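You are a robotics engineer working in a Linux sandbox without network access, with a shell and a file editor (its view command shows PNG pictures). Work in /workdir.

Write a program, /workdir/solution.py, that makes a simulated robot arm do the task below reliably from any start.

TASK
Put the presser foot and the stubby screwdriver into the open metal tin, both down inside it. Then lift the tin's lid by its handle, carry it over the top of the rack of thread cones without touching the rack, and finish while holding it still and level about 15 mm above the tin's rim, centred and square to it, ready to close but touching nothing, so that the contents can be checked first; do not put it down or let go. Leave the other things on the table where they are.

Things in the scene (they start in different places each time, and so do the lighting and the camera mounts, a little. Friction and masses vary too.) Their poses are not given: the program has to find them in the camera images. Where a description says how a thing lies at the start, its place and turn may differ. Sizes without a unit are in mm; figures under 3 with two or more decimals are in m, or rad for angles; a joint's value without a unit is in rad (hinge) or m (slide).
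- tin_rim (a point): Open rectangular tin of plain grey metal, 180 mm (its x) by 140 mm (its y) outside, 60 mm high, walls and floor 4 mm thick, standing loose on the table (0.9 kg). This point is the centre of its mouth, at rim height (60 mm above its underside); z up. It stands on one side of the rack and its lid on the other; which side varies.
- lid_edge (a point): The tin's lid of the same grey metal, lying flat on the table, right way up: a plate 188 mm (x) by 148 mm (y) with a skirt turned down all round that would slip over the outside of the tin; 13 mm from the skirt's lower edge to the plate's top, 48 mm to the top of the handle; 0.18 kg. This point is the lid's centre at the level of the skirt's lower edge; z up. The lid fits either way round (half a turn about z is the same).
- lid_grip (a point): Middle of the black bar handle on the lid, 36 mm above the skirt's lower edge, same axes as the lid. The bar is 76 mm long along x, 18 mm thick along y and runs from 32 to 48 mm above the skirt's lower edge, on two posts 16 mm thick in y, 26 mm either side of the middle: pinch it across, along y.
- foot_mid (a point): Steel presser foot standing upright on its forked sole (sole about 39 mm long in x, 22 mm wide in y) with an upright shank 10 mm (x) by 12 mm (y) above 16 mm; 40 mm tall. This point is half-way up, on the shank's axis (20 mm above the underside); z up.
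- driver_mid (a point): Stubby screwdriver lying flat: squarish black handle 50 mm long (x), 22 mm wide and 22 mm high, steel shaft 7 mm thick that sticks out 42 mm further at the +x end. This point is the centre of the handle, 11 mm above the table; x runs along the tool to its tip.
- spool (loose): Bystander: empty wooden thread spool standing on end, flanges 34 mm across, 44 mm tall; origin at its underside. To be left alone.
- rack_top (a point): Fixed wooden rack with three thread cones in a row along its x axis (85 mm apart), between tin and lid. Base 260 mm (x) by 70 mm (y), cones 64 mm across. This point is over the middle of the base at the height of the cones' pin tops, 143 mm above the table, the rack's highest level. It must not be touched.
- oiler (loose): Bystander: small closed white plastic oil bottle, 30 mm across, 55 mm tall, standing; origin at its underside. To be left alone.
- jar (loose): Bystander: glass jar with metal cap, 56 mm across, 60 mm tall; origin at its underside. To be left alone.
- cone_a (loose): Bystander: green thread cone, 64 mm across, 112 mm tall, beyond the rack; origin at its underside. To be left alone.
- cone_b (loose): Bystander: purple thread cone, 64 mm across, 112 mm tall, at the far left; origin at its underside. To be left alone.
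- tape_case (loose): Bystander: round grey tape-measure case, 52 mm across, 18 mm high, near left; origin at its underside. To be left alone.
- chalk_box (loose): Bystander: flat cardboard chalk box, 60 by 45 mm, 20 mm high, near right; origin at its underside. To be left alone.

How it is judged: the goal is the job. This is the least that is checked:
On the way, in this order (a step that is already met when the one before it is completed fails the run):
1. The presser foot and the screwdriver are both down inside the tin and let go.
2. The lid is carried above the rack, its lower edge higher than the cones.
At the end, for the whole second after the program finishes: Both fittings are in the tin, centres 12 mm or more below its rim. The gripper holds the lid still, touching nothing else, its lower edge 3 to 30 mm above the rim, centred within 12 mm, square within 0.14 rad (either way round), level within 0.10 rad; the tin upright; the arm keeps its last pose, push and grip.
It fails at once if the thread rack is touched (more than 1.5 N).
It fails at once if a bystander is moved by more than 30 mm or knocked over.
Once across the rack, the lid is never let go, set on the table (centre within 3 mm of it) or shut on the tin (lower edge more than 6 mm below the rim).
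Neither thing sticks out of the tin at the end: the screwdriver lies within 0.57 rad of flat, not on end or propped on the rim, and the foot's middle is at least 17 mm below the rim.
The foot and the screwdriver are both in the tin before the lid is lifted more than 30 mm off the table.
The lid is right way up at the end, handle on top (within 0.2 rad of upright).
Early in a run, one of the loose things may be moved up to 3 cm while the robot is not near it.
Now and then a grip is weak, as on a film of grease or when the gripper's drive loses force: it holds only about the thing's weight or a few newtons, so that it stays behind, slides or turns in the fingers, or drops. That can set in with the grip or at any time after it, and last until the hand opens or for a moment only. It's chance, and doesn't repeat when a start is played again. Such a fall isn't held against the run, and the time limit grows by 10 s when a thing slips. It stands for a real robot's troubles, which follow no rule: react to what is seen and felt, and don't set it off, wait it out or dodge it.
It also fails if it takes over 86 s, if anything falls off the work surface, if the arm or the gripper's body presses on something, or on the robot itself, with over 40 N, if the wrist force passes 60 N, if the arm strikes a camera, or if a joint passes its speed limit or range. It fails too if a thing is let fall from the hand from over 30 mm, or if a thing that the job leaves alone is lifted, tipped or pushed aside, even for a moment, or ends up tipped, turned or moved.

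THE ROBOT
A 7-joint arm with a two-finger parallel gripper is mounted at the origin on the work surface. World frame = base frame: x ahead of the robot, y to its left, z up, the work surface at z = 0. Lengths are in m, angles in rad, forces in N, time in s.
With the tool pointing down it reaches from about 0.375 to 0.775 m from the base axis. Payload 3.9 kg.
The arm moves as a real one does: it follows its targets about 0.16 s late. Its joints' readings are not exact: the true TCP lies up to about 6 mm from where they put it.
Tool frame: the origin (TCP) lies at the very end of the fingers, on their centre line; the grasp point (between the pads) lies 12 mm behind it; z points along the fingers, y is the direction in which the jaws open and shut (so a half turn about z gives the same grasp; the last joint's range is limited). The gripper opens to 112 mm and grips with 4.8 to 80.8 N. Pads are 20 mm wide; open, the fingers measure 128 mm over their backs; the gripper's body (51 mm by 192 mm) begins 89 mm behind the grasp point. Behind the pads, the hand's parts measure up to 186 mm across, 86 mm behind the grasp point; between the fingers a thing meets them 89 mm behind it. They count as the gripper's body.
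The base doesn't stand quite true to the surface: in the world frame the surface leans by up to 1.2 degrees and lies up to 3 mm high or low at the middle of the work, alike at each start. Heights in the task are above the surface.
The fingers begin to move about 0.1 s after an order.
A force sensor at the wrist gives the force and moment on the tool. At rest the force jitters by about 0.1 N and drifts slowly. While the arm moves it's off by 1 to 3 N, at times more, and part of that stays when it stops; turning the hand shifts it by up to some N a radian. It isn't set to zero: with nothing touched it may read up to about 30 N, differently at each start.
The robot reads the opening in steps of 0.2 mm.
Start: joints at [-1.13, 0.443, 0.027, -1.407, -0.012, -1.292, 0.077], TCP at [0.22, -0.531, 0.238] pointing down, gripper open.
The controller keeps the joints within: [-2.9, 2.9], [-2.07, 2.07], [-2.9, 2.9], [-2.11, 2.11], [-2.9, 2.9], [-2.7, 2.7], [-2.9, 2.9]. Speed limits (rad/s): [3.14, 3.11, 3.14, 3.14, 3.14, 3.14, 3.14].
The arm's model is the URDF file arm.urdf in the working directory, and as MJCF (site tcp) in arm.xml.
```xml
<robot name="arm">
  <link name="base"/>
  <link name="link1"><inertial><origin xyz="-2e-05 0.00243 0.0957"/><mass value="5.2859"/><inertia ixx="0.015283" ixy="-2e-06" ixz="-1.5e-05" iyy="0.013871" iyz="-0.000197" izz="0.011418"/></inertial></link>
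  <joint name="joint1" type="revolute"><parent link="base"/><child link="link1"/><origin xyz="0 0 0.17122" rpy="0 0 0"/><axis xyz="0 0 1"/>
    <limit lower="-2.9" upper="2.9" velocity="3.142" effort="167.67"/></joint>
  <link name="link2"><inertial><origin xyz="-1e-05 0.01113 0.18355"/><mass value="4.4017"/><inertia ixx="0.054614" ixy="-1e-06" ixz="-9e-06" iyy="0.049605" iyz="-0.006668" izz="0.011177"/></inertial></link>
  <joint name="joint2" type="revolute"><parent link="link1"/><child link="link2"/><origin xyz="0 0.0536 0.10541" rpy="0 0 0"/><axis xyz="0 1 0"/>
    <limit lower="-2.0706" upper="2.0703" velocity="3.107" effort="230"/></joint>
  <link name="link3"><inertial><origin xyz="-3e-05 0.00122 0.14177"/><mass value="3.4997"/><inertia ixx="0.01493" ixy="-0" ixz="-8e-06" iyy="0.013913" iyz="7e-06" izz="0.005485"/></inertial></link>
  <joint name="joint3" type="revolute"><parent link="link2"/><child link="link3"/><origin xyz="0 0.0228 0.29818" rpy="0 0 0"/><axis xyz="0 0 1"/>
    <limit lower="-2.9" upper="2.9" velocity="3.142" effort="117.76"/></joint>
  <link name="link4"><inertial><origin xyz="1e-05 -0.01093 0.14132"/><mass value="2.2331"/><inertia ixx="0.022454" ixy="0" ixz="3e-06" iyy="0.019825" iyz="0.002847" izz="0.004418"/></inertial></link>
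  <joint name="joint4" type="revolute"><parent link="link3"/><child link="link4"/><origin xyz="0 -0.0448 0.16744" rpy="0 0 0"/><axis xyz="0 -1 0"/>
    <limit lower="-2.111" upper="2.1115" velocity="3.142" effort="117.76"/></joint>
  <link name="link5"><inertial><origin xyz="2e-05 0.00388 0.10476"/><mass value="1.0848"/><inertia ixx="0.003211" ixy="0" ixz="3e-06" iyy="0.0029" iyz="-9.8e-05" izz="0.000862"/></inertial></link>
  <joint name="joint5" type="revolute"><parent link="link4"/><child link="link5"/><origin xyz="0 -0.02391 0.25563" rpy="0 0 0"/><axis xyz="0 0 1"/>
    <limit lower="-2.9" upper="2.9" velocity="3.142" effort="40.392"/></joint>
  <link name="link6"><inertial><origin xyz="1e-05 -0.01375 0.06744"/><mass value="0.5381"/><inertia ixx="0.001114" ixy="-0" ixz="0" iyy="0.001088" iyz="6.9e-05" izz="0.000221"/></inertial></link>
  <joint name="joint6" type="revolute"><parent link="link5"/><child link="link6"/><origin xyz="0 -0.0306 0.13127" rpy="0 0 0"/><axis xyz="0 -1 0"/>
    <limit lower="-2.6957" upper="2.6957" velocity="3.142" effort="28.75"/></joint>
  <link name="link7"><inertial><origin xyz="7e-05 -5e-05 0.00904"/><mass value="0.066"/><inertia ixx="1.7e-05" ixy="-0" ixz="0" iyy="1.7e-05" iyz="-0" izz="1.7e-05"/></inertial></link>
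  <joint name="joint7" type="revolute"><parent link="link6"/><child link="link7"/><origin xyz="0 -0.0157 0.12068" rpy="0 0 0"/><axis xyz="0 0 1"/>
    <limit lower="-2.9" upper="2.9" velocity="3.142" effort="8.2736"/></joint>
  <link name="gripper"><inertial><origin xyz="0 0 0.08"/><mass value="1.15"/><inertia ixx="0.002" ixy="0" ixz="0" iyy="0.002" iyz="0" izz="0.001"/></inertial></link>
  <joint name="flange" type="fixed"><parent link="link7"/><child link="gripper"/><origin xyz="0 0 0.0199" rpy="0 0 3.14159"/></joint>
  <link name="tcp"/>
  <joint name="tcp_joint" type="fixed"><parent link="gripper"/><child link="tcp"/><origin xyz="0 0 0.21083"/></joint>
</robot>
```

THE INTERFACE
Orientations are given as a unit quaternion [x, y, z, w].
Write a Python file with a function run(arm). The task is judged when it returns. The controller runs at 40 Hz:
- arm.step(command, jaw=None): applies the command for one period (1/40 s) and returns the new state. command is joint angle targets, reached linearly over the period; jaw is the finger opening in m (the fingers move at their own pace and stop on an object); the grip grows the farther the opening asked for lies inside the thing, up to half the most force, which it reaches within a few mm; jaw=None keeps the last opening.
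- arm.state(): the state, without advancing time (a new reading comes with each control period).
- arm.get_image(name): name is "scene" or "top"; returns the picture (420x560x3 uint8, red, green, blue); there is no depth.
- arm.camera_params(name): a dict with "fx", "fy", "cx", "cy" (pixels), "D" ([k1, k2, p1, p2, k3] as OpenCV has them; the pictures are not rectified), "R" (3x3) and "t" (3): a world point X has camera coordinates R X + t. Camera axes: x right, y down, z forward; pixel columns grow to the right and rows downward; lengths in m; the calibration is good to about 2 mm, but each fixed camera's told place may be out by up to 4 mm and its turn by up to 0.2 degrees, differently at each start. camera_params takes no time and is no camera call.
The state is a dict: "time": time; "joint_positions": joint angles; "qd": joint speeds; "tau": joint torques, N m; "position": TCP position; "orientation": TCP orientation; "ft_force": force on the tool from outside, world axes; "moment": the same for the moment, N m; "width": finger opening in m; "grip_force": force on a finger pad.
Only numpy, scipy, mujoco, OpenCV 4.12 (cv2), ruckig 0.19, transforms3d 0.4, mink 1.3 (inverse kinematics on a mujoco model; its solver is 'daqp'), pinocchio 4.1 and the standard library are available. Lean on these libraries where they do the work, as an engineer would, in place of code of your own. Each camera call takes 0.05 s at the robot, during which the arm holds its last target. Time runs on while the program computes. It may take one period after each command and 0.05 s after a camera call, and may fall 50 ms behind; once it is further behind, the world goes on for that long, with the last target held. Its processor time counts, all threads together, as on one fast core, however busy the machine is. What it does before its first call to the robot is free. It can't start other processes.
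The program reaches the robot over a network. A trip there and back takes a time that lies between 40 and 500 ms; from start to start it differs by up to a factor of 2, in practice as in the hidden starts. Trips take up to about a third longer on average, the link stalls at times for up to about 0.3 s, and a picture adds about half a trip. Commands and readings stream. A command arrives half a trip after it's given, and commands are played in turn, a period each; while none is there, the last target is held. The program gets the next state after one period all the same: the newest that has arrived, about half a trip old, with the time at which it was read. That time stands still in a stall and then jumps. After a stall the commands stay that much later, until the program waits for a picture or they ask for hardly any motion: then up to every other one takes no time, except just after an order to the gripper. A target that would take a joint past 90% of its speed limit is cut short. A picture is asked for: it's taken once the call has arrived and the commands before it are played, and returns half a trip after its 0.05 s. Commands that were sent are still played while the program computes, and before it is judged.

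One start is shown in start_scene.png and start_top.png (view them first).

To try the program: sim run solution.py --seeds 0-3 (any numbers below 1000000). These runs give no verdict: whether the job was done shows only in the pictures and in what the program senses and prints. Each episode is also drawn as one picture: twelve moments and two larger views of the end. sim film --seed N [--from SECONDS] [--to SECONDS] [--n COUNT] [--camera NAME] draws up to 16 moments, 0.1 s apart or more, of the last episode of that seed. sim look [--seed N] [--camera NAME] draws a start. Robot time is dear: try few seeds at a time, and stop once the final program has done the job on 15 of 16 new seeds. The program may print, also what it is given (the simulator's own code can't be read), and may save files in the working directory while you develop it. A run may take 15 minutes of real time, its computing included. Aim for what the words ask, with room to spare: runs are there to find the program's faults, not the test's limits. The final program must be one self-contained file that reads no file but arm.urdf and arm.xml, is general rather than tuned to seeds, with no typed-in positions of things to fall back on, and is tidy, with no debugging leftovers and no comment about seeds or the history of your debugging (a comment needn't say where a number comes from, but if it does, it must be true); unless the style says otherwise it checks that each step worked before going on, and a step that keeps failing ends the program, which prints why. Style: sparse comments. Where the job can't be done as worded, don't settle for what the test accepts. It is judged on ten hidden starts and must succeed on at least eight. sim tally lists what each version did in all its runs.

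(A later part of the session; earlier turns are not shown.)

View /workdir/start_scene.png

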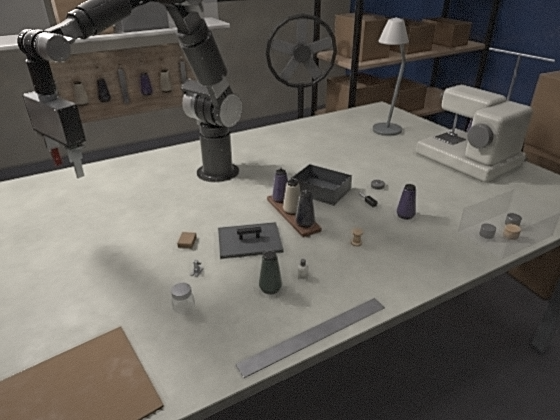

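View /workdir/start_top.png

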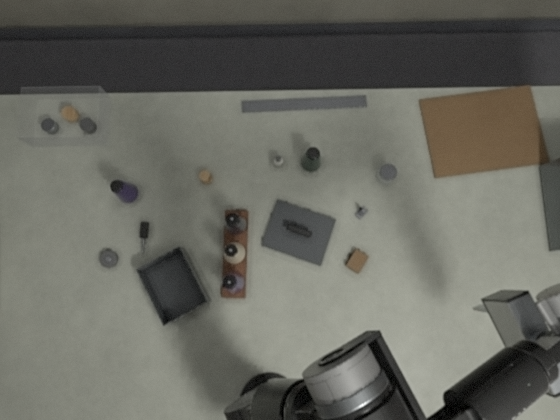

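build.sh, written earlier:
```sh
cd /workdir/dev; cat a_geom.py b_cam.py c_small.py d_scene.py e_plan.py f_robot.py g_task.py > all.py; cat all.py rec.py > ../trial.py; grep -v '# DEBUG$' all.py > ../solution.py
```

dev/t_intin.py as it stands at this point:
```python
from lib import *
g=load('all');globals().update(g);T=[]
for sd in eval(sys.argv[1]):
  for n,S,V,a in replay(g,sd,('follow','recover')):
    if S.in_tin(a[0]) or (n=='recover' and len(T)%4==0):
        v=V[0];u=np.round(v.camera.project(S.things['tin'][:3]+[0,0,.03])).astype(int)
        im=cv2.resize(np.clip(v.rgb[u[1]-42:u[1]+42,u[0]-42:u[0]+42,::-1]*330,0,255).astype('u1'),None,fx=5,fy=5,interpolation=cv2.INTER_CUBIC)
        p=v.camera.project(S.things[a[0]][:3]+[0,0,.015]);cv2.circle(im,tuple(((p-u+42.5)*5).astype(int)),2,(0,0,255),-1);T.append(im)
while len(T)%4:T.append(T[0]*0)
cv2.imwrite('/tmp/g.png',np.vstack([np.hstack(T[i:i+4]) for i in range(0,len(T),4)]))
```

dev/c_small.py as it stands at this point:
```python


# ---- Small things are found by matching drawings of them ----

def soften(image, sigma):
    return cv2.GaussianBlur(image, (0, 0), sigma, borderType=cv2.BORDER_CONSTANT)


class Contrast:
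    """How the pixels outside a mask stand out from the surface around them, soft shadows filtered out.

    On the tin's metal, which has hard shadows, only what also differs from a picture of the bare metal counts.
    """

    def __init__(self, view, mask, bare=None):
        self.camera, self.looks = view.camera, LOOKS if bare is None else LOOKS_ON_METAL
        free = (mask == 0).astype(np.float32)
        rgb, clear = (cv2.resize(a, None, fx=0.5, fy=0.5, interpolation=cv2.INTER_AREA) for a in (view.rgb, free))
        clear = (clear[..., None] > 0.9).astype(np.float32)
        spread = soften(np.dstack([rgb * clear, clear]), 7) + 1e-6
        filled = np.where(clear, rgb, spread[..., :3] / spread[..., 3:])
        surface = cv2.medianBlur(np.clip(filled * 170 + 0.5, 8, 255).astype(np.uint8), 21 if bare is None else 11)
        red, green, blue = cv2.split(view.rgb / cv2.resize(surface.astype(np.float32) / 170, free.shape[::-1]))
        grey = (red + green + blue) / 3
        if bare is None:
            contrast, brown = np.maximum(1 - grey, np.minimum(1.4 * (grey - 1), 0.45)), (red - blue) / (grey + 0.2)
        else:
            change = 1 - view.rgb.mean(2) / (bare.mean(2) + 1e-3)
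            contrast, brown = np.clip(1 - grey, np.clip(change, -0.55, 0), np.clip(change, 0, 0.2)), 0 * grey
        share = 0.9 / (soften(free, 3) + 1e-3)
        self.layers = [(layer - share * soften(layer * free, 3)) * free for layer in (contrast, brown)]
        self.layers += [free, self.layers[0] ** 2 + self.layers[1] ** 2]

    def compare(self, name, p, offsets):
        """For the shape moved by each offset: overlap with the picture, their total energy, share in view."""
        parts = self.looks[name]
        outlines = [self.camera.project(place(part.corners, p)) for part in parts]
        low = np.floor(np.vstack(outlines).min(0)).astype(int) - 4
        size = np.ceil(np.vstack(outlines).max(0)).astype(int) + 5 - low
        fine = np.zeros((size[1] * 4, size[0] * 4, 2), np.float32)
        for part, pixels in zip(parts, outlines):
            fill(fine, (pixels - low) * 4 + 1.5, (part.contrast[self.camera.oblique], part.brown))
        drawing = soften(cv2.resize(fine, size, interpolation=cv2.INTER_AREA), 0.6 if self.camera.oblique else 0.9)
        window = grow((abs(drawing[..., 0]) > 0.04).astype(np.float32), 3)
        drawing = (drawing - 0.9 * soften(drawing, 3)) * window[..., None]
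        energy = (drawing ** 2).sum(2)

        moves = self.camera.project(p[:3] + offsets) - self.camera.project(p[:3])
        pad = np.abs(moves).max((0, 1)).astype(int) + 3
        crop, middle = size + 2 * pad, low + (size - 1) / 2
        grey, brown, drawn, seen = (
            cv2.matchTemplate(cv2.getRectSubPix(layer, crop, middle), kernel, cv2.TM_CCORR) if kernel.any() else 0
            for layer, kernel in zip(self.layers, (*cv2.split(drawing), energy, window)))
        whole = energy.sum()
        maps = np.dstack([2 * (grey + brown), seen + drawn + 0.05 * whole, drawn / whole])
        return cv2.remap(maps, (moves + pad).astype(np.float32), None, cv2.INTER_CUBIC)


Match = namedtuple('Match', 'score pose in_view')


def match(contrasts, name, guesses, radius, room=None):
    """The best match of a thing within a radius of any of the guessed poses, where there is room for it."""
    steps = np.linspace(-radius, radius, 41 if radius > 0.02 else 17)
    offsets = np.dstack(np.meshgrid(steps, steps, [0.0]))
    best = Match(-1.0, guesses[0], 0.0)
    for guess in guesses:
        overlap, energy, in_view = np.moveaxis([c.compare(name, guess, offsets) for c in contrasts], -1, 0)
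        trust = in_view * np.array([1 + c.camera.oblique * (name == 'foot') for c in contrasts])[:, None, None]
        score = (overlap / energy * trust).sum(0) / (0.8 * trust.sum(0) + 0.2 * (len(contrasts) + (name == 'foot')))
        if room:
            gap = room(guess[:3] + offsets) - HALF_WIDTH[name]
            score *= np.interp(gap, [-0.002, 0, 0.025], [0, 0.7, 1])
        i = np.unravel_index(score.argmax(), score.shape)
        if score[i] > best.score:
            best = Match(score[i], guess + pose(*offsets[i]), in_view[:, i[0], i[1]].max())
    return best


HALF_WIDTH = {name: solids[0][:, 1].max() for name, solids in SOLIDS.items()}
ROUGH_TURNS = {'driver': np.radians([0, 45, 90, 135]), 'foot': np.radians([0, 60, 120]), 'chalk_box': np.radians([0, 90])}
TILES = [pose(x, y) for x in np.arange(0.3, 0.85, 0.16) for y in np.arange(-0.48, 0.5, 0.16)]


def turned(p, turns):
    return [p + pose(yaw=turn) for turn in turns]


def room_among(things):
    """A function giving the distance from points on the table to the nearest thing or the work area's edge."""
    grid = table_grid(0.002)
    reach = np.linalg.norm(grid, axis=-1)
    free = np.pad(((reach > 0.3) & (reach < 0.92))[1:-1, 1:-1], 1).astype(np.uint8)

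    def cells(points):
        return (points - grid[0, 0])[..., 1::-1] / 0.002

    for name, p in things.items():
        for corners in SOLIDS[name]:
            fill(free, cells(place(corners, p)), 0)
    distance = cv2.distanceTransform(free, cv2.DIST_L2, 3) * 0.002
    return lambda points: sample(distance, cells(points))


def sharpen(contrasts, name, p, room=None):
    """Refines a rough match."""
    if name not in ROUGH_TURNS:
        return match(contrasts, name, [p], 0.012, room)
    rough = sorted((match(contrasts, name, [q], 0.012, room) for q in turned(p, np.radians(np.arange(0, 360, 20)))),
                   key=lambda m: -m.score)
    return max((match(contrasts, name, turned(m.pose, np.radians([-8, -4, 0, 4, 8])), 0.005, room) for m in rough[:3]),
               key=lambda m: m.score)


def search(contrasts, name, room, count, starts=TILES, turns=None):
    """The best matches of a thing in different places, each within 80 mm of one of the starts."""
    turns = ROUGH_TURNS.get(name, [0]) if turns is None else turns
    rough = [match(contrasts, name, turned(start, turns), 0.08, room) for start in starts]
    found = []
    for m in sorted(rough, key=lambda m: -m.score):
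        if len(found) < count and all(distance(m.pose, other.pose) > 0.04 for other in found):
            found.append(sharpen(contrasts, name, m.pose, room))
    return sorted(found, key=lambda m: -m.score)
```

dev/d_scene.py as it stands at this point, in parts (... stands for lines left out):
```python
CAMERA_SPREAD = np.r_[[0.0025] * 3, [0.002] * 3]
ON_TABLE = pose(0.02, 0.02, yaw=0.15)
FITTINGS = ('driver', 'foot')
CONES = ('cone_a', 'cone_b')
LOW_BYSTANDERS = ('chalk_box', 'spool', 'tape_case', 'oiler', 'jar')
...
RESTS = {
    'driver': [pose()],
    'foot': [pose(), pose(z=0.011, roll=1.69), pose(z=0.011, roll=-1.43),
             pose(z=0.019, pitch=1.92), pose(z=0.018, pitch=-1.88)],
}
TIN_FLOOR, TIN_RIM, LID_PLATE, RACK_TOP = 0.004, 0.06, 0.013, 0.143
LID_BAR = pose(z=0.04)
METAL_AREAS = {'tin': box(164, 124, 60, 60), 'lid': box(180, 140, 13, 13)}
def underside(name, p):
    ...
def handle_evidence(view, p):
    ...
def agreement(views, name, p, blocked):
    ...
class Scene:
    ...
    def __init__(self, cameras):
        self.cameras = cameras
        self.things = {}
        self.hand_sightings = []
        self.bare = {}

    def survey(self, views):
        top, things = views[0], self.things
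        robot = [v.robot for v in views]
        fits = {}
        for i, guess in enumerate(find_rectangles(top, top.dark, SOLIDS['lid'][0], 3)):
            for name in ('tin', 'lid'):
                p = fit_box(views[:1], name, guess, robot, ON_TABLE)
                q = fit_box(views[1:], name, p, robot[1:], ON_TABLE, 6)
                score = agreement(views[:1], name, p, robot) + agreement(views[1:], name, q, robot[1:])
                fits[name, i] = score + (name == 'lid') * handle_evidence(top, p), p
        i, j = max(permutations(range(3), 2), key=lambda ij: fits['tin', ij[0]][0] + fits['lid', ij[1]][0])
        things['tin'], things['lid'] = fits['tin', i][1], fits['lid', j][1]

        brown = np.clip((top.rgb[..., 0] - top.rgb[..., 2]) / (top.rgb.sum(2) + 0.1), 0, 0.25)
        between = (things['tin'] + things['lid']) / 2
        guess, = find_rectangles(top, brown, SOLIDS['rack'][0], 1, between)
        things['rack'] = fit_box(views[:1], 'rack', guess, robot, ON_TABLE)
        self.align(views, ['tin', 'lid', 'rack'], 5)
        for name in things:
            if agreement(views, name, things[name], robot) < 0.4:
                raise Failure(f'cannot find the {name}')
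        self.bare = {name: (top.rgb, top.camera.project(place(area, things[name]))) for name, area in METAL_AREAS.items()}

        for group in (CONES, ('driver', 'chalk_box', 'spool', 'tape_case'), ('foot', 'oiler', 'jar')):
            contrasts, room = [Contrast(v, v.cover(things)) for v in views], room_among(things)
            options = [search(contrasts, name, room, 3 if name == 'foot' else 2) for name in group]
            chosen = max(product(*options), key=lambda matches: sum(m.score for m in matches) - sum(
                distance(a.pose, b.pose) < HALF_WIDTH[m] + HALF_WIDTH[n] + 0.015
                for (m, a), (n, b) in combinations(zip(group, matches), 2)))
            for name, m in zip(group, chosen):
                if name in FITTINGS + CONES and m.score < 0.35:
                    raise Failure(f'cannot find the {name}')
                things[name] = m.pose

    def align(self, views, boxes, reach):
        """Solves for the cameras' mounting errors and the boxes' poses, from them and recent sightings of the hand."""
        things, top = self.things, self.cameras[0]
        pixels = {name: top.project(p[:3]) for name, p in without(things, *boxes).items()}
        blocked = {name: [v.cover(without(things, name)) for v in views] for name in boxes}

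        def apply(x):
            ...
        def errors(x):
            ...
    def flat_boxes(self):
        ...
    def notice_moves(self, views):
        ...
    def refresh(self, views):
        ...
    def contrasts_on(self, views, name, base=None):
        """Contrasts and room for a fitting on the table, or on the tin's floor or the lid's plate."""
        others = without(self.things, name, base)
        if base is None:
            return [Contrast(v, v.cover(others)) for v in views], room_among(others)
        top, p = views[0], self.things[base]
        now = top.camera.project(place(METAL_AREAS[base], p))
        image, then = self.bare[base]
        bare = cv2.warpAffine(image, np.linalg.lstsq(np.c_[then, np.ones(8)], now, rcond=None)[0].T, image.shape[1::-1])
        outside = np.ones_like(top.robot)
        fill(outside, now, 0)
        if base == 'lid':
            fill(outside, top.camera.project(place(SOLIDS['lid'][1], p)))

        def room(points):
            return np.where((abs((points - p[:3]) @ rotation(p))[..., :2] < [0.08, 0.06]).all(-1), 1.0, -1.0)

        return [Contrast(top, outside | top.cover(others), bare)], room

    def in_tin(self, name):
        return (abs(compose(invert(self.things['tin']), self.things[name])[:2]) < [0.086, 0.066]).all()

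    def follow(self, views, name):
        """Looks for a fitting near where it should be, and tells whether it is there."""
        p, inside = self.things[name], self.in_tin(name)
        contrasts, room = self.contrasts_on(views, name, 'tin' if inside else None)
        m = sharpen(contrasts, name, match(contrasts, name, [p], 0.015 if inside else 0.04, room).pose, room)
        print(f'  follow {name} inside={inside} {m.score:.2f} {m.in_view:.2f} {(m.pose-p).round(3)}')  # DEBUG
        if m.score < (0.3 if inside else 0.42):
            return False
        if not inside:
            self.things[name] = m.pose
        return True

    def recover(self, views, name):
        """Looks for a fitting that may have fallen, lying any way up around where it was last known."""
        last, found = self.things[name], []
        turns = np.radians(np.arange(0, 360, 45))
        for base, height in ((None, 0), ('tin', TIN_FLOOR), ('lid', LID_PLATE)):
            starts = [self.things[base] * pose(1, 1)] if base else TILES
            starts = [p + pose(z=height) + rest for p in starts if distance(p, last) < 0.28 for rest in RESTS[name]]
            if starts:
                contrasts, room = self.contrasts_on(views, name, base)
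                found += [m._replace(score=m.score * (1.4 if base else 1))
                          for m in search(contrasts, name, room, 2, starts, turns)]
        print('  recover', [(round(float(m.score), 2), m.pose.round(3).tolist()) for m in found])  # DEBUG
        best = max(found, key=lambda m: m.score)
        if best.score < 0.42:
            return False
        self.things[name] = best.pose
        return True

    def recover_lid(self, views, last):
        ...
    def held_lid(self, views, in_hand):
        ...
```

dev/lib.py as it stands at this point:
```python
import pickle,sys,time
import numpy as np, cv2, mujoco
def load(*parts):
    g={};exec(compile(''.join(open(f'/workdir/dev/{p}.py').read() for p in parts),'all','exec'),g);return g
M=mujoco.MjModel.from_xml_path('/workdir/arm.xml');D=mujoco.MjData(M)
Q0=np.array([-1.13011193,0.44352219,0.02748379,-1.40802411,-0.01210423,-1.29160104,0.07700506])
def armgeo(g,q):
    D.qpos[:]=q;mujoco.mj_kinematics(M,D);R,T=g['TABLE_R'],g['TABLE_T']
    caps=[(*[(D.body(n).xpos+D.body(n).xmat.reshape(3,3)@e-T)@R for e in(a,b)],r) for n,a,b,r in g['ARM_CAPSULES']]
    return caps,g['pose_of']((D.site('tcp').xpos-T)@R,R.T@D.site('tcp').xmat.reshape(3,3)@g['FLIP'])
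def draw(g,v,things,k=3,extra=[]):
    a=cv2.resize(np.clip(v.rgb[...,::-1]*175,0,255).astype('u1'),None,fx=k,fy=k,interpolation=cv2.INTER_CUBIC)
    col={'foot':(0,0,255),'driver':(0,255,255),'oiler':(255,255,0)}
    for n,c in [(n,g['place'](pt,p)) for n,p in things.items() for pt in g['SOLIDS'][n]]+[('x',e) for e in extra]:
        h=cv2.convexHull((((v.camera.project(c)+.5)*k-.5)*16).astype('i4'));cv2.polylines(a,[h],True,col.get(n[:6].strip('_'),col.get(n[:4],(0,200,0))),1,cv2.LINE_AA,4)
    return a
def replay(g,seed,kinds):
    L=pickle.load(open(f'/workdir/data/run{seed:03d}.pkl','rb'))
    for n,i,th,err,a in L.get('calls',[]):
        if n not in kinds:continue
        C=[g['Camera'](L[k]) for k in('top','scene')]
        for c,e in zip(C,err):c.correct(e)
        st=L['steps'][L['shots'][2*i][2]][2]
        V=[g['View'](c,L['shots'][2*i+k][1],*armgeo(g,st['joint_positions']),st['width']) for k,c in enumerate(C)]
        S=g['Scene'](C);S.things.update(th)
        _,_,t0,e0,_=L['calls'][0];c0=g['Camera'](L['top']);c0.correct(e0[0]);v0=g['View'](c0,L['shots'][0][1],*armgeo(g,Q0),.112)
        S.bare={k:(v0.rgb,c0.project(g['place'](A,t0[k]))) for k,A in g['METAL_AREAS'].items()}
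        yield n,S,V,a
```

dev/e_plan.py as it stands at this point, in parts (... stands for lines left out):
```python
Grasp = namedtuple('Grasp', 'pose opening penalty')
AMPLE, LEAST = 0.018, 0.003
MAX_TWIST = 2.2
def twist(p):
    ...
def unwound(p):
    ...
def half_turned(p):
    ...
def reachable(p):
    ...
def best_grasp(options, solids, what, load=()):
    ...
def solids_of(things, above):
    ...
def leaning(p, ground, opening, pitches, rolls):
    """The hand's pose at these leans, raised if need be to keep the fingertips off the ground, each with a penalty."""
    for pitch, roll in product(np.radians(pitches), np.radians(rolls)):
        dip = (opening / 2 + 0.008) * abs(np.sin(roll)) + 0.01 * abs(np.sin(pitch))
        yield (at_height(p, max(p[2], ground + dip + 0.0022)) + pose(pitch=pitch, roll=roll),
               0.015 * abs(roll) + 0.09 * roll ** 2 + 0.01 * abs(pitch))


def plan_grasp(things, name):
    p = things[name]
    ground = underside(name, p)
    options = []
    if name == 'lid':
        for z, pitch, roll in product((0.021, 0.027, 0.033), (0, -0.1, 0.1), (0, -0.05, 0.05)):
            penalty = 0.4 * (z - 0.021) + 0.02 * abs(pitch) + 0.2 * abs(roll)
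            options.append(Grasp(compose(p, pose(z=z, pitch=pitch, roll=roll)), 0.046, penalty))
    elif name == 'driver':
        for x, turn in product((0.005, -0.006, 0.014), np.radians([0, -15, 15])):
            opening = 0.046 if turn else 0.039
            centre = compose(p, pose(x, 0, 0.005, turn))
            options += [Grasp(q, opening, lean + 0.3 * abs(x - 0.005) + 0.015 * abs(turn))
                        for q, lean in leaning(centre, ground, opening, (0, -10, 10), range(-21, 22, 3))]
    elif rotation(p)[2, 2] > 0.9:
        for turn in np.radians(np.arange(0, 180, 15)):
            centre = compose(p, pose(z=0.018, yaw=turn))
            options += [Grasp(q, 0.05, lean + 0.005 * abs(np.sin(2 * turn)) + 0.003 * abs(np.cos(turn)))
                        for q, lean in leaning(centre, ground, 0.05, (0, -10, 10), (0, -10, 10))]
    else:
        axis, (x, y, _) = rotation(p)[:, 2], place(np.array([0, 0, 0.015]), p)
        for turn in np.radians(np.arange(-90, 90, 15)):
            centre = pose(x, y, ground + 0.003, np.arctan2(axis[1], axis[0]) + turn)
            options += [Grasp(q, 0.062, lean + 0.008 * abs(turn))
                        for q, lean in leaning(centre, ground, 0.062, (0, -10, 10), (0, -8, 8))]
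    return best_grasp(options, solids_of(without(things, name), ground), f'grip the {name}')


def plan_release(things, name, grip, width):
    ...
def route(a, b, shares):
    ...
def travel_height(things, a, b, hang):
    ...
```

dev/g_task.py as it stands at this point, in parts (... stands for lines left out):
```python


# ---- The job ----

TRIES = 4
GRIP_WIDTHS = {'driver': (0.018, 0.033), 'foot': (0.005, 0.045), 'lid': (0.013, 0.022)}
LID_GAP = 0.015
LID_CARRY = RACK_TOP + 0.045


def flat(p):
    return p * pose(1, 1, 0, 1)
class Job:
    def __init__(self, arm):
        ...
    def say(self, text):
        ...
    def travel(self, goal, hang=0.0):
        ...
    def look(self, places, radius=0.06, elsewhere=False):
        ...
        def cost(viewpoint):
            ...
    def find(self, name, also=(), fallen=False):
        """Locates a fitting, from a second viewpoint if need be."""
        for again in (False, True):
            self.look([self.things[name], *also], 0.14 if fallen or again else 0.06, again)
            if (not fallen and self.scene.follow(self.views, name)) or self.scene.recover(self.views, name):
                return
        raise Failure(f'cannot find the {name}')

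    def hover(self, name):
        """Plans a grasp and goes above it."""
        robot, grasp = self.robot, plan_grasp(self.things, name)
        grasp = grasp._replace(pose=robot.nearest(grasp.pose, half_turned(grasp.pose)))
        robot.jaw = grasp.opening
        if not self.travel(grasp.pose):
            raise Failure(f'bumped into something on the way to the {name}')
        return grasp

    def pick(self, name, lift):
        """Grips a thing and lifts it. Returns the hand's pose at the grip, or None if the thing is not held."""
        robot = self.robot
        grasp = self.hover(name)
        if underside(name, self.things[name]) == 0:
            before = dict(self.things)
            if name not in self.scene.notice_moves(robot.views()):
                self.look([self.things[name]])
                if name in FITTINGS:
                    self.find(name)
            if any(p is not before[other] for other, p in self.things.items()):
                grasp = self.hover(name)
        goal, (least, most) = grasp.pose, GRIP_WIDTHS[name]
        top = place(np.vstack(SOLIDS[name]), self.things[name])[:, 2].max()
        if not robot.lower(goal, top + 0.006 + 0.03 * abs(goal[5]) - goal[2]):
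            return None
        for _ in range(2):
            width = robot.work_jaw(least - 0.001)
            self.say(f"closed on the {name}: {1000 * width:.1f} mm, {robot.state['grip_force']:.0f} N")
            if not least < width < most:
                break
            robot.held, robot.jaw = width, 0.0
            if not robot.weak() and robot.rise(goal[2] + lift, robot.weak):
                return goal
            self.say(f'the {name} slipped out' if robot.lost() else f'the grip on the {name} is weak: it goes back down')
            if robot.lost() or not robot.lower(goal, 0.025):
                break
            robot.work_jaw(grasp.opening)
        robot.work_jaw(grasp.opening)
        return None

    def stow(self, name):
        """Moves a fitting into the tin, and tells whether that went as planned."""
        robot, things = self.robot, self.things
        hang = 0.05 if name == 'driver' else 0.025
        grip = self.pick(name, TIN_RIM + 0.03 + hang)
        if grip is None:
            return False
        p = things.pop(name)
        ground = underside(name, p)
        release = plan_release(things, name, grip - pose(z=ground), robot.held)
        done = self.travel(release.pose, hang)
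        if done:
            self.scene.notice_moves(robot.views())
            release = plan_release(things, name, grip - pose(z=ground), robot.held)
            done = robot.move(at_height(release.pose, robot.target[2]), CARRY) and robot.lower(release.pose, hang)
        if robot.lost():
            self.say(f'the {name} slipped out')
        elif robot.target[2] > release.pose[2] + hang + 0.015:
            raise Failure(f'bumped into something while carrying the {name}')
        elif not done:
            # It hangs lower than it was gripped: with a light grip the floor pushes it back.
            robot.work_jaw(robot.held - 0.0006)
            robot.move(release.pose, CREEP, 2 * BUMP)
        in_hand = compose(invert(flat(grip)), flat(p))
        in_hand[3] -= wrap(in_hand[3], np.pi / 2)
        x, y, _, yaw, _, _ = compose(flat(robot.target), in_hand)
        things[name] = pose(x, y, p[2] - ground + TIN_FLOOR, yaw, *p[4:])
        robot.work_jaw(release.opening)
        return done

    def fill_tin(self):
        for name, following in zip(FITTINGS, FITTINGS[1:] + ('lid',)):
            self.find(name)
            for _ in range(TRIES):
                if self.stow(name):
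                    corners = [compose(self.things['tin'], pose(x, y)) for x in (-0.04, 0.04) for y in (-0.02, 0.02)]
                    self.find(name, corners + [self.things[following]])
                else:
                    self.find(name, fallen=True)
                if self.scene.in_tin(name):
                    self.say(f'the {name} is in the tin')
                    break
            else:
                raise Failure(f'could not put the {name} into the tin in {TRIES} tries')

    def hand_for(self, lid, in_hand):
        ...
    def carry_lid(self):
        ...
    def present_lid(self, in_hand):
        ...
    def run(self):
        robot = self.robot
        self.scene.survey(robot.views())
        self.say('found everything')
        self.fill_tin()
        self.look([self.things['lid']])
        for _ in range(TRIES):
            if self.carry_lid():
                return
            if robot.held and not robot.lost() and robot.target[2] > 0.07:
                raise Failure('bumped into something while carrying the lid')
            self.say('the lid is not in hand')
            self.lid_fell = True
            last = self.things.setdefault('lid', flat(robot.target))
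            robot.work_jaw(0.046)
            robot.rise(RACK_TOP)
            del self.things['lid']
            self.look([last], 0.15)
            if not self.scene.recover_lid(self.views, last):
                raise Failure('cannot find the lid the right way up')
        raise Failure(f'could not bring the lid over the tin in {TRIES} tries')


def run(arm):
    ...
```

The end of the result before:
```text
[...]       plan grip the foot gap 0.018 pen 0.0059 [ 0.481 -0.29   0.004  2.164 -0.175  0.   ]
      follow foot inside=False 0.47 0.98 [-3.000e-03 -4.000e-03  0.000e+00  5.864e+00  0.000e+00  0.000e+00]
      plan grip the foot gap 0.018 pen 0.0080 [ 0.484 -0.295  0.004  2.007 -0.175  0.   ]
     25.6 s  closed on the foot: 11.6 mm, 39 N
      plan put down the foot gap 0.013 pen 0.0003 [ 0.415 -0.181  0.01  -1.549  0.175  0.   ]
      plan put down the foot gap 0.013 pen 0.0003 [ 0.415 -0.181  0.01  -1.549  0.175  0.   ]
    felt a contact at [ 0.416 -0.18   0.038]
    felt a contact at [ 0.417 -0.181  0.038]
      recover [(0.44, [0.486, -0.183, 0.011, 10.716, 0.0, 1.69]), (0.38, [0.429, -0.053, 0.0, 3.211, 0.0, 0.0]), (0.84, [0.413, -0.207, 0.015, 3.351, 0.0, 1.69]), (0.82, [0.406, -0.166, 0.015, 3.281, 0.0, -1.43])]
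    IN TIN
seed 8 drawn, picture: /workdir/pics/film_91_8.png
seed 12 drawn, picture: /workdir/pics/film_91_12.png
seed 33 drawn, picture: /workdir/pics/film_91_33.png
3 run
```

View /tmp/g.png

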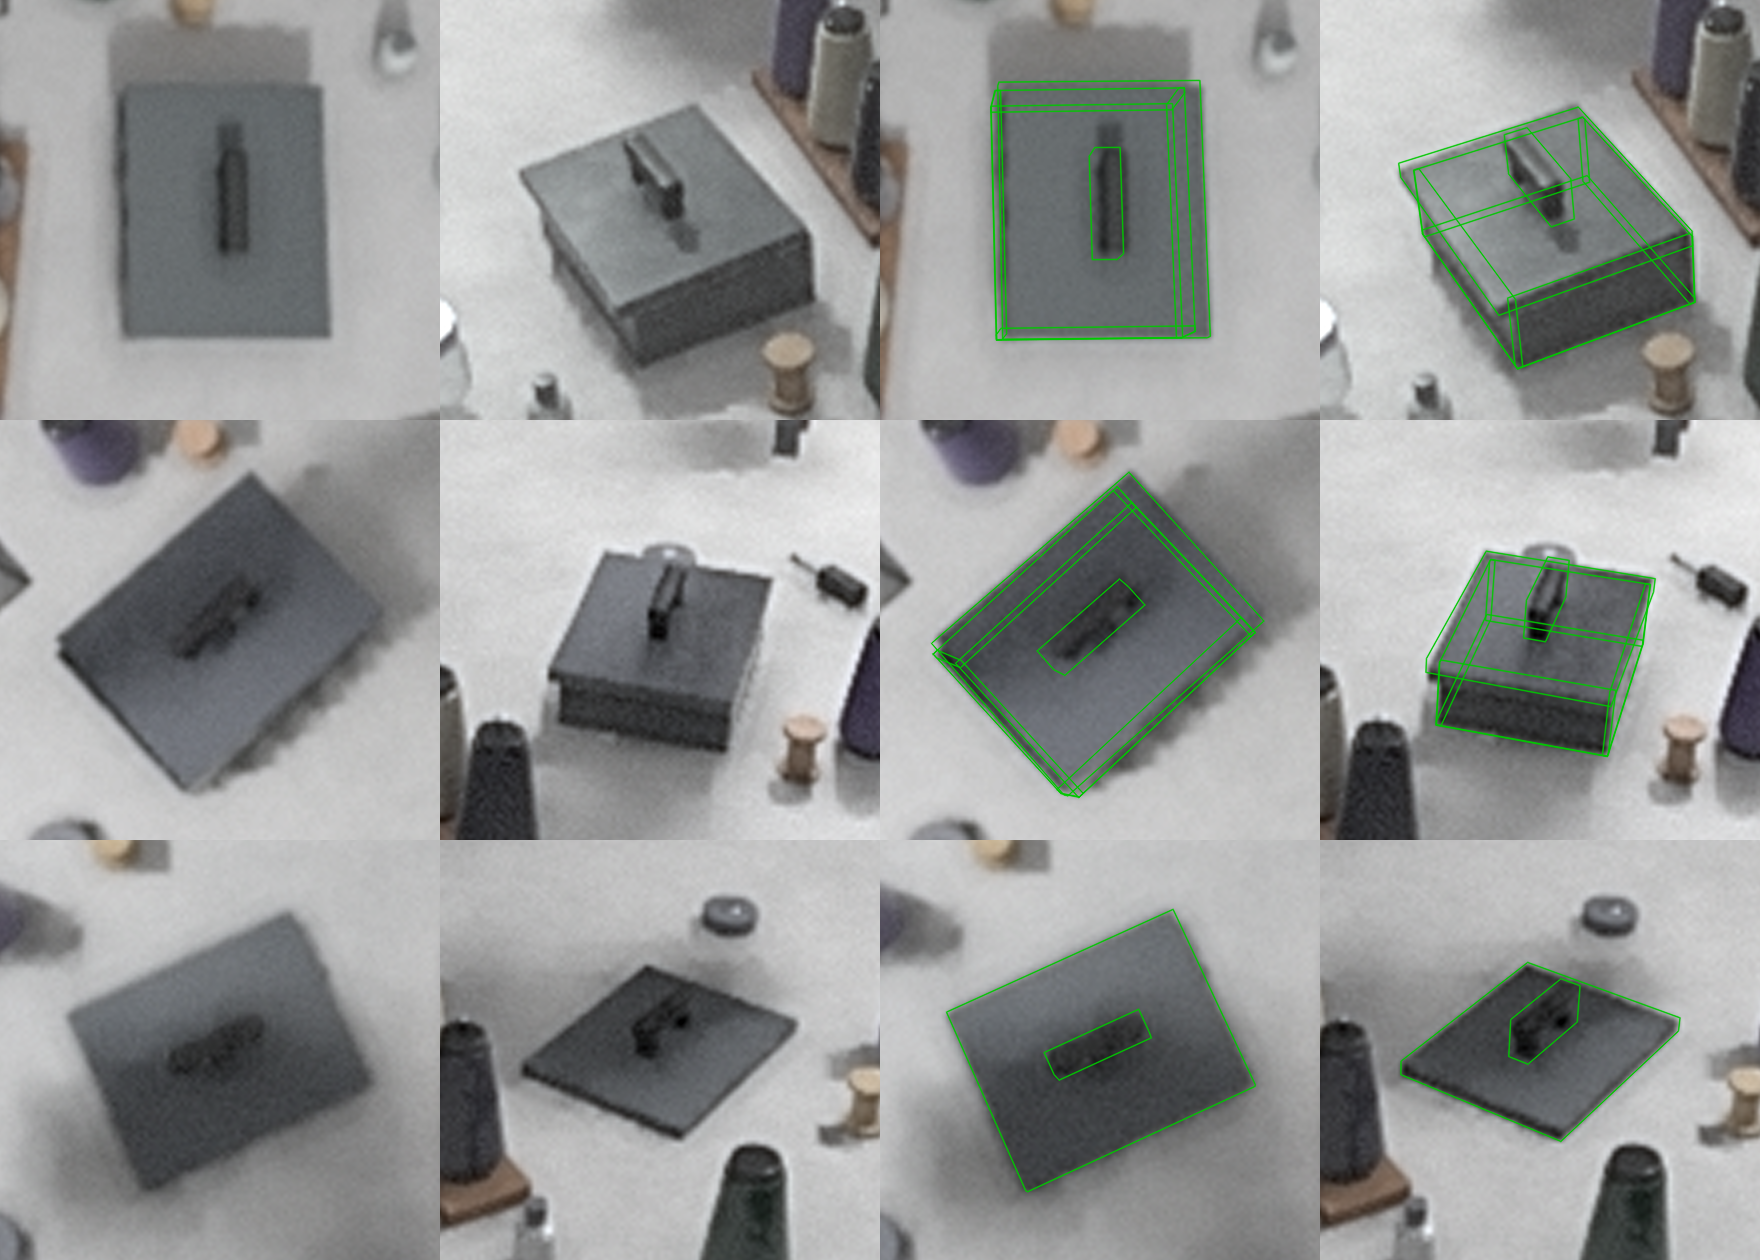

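```bash
cd /workdir/dev; cat > t_rec.py <<'E'
from lib import *
g=load('all');globals().update(g);T=[];F=[]
for sd in eval(sys.argv[1]):
  for n,S,V,a in list(replay(g,sd,('recover',)))[:1]:
    last=S.things[a[0]];t=time.process_time();ok=S.recover(V,*a);print(sd,ok,last.round(2),time.process_time()-t)
    F.append(np.hstack([draw(g,v,{a[0]:S.things[a[0]]},2)[200:680,120:980] for v in V]))
cv2.imwrite('/tmp/g.png',np.vstack(F))
E
OMP_NUM_THREADS=1 python t_rec.py "[8,12,33]"
```

View /tmp/g.png

```text
  recover [(0.56, [0.583, -0.114, 0.011, 8.43, 0.0, 1.69]), (0.35, [0.639, 0.031, 0.0, 3.997, 0.0, 0.0]), (0.3, [0.534, 0.114, 0.004, 0.855, 0.0, 0.0]), (0.3, [0.486, -0.228, 0.024, 4.416, 0.0, -1.43])]
8 True [ 0.5   0.02  0.   -0.92  0.    0.  ] 1.025882364
  recover [(0.44, [0.559, 0.187, 0.0, 4.346, 0.0, 0.0]), (0.44, [0.392, 0.045, 0.0, 1.85, 0.0, 0.0]), (0.35, [0.38, 0.26, 0.032, 5.568, 1.92, 0.0])]
12 True [0.64 0.12 0.   0.21 0.   0.  ] 0.8479791769999998
  recover [(0.52, [0.482, -0.305, 0.011, 3.211, 0.0, 1.69]), (0.43, [0.487, -0.176, 0.011, 4.573, 0.0, 1.69]), (0.36, [0.324, -0.251, 0.004, 9.198, 0.0, 0.0]), (0.26, [0.308, -0.212, 0.022, 4.643, -1.88, 0.0])]
33 True [ 0.37 -0.24  0.   -3.12  0.    0.  ] 0.9696126810000001
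```

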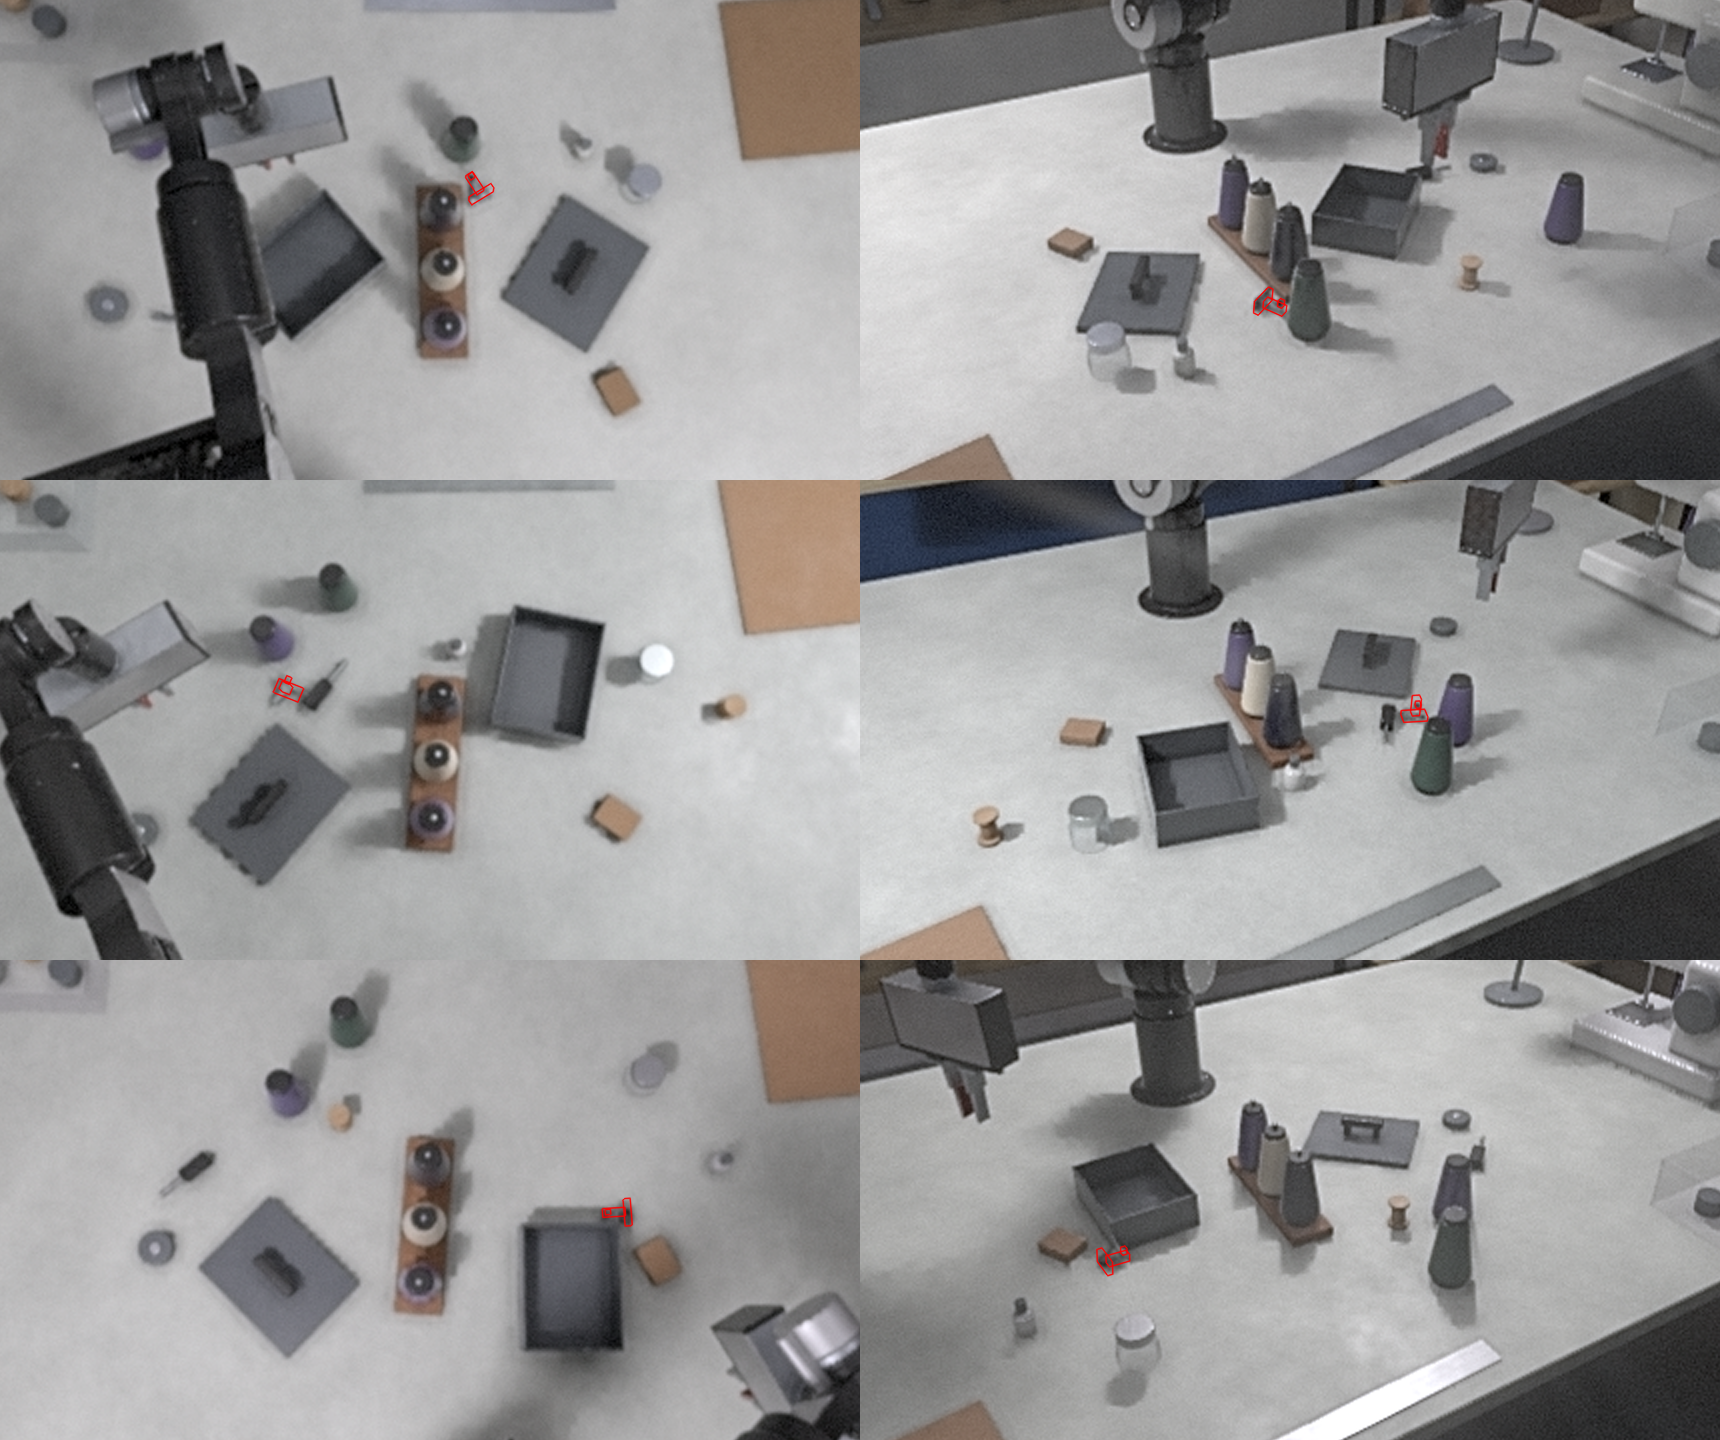

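```bash
cd /workdir/dev; python - <<'E'
s=open('c_small.py').read()
s=s.replace("    On the tin's metal, which has hard shadows, only what also differs from a picture of the bare metal counts.\n","    Given an earlier picture, only what has also changed since then counts.\n")
s=s.replace("mask, bare=None):\n        self.camera, self.looks = view.camera, LOOKS if bare is None else LOOKS_ON_METAL","mask, earlier=None, on_metal=False):\n        self.camera, self.looks = view.camera, LOOKS_ON_METAL if on_metal else LOOKS").replace("21 if bare is None else 11","11 if on_metal else 21")
a=s.index("        if bare is None:");b=s.index("        share =")
s=s[:a]+'''        change = 1.0 if earlier is None else 1 - view.rgb.mean(2) / (earlier + 1e-3)
        if on_metal:
            contrast, brown = np.clip(1 - grey, np.clip(change, -0.55, 0), np.clip(change, 0, 0.2)), 0 * grey
        else:
            contrast = np.minimum(np.maximum(1 - grey, np.minimum(1.4 * (grey - 1), 0.45)), 1.5 * abs(change))
            brown = (red - blue) / (grey + 0.2)
'''+s[b:]
s=s.replace("""            gap = room(guess[:3] + offsets) - HALF_WIDTH[name]
            score *= np.interp(gap, [-0.002, 0, 0.025], [0, 0.7, 1])
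""","""            score *= room(guess[:3] + offsets, name)
""").replace('''def room_among(things):
    """A function giving the distance from points on the table to the nearest thing or the work area's edge."""''','''def room_among(things, crowded=1.0):
    """A function that rates places for a thing: 0 where it does not fit, `crowded` beside another, 1 in the open."""''').replace("""    distance = cv2.distanceTransform(free, cv2.DIST_L2, 3) * 0.002
    return lambda points: sample(distance, cells(points))""","""    gaps = cv2.distanceTransform(free, cv2.DIST_L2, 3) * 0.002
    return lambda points, name: np.interp(sample(gaps, cells(points)) - HALF_WIDTH[name],
                                          [-0.008, -0.004, 0.025], [0, crowded, 1])""")
open('c_small.py','w').write(s)
s=open('d_scene.py').read()
s=s.replace("for v in views], room_among(things)","for v in views], room_among(things, 0.66)")
s=s.replace("        self.bare = {name: (top.rgb, top.camera.project(place(area, things[name]))) for name, area in METAL_AREAS.items()}\n","")
s=s.replace("                things[name] = m.pose\n\n    def align","""                things[name] = m.pose

        # The first pictures, without the fittings, tell later what is new.
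        fittings = {name: things[name] for name in FITTINGS}
        self.first = [np.where(v.cover(fittings, 4), np.float32(10), v.rgb.mean(2)) for v in views]
        self.first_areas = {name: top.camera.project(place(area, things[name])) for name, area in METAL_AREAS.items()}

    def align""").replace("        self.bare = {}\n","        self.first = self.first_areas = None\n")
s=s.replace("return [Contrast(v, v.cover(others)) for v in views], room_among(others)","return [Contrast(v, v.cover(others), first) for v, first in zip(views, self.first)], room_among(others)")
a=s.index("        image, then = self.bare");b=s.index("        outside = np.ones_like")
s=s[:a]+'''        moved = np.linalg.lstsq(np.c_[self.first_areas[base], np.ones(8)], now, rcond=None)[0].T
        earlier = cv2.warpAffine(self.first[0], moved, top.robot.shape[::-1])
'''+s[b:]
s=s.replace("top.cover(others), bare)","top.cover(others), earlier, on_metal=True)").replace("""        def room(points):
            return np.where((abs((points - p[:3]) @ rotation(p))[..., :2] < [0.08, 0.06]).all(-1), 1.0, -1.0)""","""        def room(points, _):
            return (abs((points - p[:3]) @ rotation(p))[..., :2] < [0.083, 0.063]).all(-1)""")
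a=s.index("            starts = [self.things[base]");b=s.index("        print('  recover',")
s=s[:a]+'''            starts = [p for p in ([self.things[base] * pose(1, 1)] if base else TILES) if distance(p, last) < 0.33]
            if starts:
                contrasts, room = self.contrasts_on(views, name, base)
                rests = [rest + pose(z=height) for rest in RESTS[name]]
                for m in search(contrasts, name, room, 2, [p + rest for p in starts for rest in rests], turns):
                    for rest in rests:
                        start = match(contrasts, name, turned(m.pose * pose(1, 1) + rest, turns), 0.025, room).pose
                        fit = sharpen(contrasts, name, start, room)
                        found.append(fit._replace(score=fit.score * (1.2 if base else 1)))
'''+s[b:]
s=s.replace("for m in found])  # DEBUG","for m in sorted(found, key=lambda m: -m.score)[:7]])  # DEBUG").replace("if best.score < 0.42:","if best.score < 0.45:")
open('d_scene.py','w').write(s)
s=open('lib.py').read()
a=s.index("        _,_,t0,e0,_");b=s.index("        yield")
s=s[:a]+"""        _,_,t0,e0,_=L['calls'][0];C0=[g['Camera'](L[k]) for k in('top','scene')]
        for c,e in zip(C0,e0):c.correct(e)
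        V0=[g['View'](c,L['shots'][k][1],*armgeo(g,Q0),.112) for k,c in enumerate(C0)]
        S.first=[np.where(v.cover({k:t0[k] for k in g['FITTINGS']},4),np.float32(10),v.rgb.mean(2)) for v in V0]
        S.first_areas={k:C0[0].project(g['place'](A,t0[k])) for k,A in g['METAL_AREAS'].items()}
"""+s[b:];open('lib.py','w').write(s)
s=open('e_plan.py').read()
s=s.replace("def plan_grasp(things, name):\n","def plan_grasp(things, name, retry=False):\n").replace("    elif rotation(p)[2, 2] > 0.9:","    elif rotation(p)[2, 2] > 0.9 and not retry:")
s=s.replace("""        axis, (x, y, _) = rotation(p)[:, 2], place(np.array([0, 0, 0.015]), p)
""","""        # A low, wide grip across its length takes the foot whichever way up it lies.
        axis = max(rotation(p)[:, 2], rotation(p)[:, 0] / 2, key=lambda v: np.hypot(*v[:2]))
        x, y, _ = place(np.array([0, 0, 0.013]), p)
""")
open('e_plan.py','w').write(s)
s=open('g_task.py').read()
s=s.replace("def hover(self, name):","def hover(self, name, retry):").replace("plan_grasp(self.things, name)","plan_grasp(self.things, name, retry)").replace("self.hover(name)","self.hover(name, retry)").replace("def pick(self, name, lift):","def pick(self, name, lift, retry=False):").replace("def stow(self, name):","def stow(self, name, retry):").replace("hang = 0.05 if name == 'driver' else 0.025","hang = 0.05 if name == 'driver' or retry else 0.025").replace("TIN_RIM + 0.03 + hang)","TIN_RIM + 0.03 + hang, retry)").replace("""            for _ in range(TRIES):
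                if self.stow(name):""","""            for attempt in range(TRIES):
                if self.stow(name, attempt > 0):""").replace("'foot': (0.005, 0.045)","'foot': (0.005, 0.05)")
open('g_task.py','w').write(s)
E
sh build.sh; OMP_NUM_THREADS=1 python t_rec.py "[8,12,33,20,14]" 2>&1 | cut -c1-420
```

```text
  recover [(0.61, [0.582, -0.112, 0.011, 8.36, 0.0, 1.69]), (0.54, [0.589, -0.105, 0.0, 4.067, 0.0, 0.0]), (0.54, [0.584, -0.112, 0.011, 5.253, 0.0, -1.43]), (0.45, [0.595, -0.123, 0.018, 10.786, -1.88, 0.0]), (0.45, [0.579, -0.09, 0.019, 4.852, 1.92, 0.0]), (0.42, [0.494, 0.246, 0.019, 0.716, 1.92, 0.0]), (0.41, [0.519, 0.267, 0.011, 2.426, 0.0, -1.43])]
8 True [ 0.5   0.02  0.   -0.92  0.    0.  ] 3.8480408340000003
  recover [(0.55, [0.67, -0.122, 0.0, 4.852, 0.0, 0.0]), (0.48, [0.679, -0.129, 0.011, 4.852, 0.0, 1.69]), (0.47, [0.559, 0.186, 0.0, 4.276, 0.0, 0.0]), (0.46, [0.561, 0.173, 0.011, 4.922, 0.0, 1.69]), (0.42, [0.579, 0.185, 0.018, 0.925, -1.88, 0.0]), (0.42, [0.674, -0.122, 0.019, 2.426, 1.92, 0.0]), (0.41, [0.575, 0.186, 0.019, 3.787, 1.92, 0.0])]
12 True [0.64 0.12 0.   0.21 0.   0.  ] 3.352039706000001
  recover [(0.54, [0.482, -0.305, 0.011, 6.44, 0.0, -1.43]), (0.53, [0.474, -0.29, 0.0, 10.577, 0.0, 0.0]), (0.53, [0.485, -0.302, 0.011, 3.351, 0.0, 1.69]), (0.48, [0.48, -0.302, 0.019, 1.431, 1.92, 0.0]), (0.47, [0.48, -0.301, 0.018, 4.957, -1.88, 0.0]), (0.36, [0.264, -0.247, 0.011, 3.072, 0.0, 1.69]), (0.36, [0.264, -0.242, 0.019, 7.575, 1.92, 0.0])]
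33 True [ 0.37 -0.24  0.   -3.12  0.    0.  ] 2.884736597
  recover [(0.81, [0.531, 0.342, 0.0, 3.351, 0.0, 0.0]), (0.57, [0.316, 0.132, 0.004, 1.571, 0.0, 0.0]), (0.43, [0.476, 0.2, 0.0, 4.782, 0.0, 0.0])]
20 True [ 0.41  0.29  0.   -2.43  0.    0.  ] 0.7876233609999996
  recover [(0.8, [0.608, -0.177, 0.0, 6.074, 0.0, 0.0]), (0.54, [0.613, -0.178, 0.018, 5.917, -1.88, 0.0]), (0.54, [0.61, -0.177, 0.019, 2.496, 1.92, 0.0]), (0.44, [0.613, -0.184, 0.011, 3.927, 0.0, 1.69]), (0.41, [0.59, -0.172, 0.011, 4.643, 0.0, -1.43]), (0.22, [0.384, -0.131, 0.024, 3.211, 0.0, 1.69]), (0.21, [0.384, -0.131, 0.032, 1.641, 1.92, 0.0])]
14 True [ 0.61 -0.18  0.   -0.21  0.    0.  ] 2.9965715310000007
```

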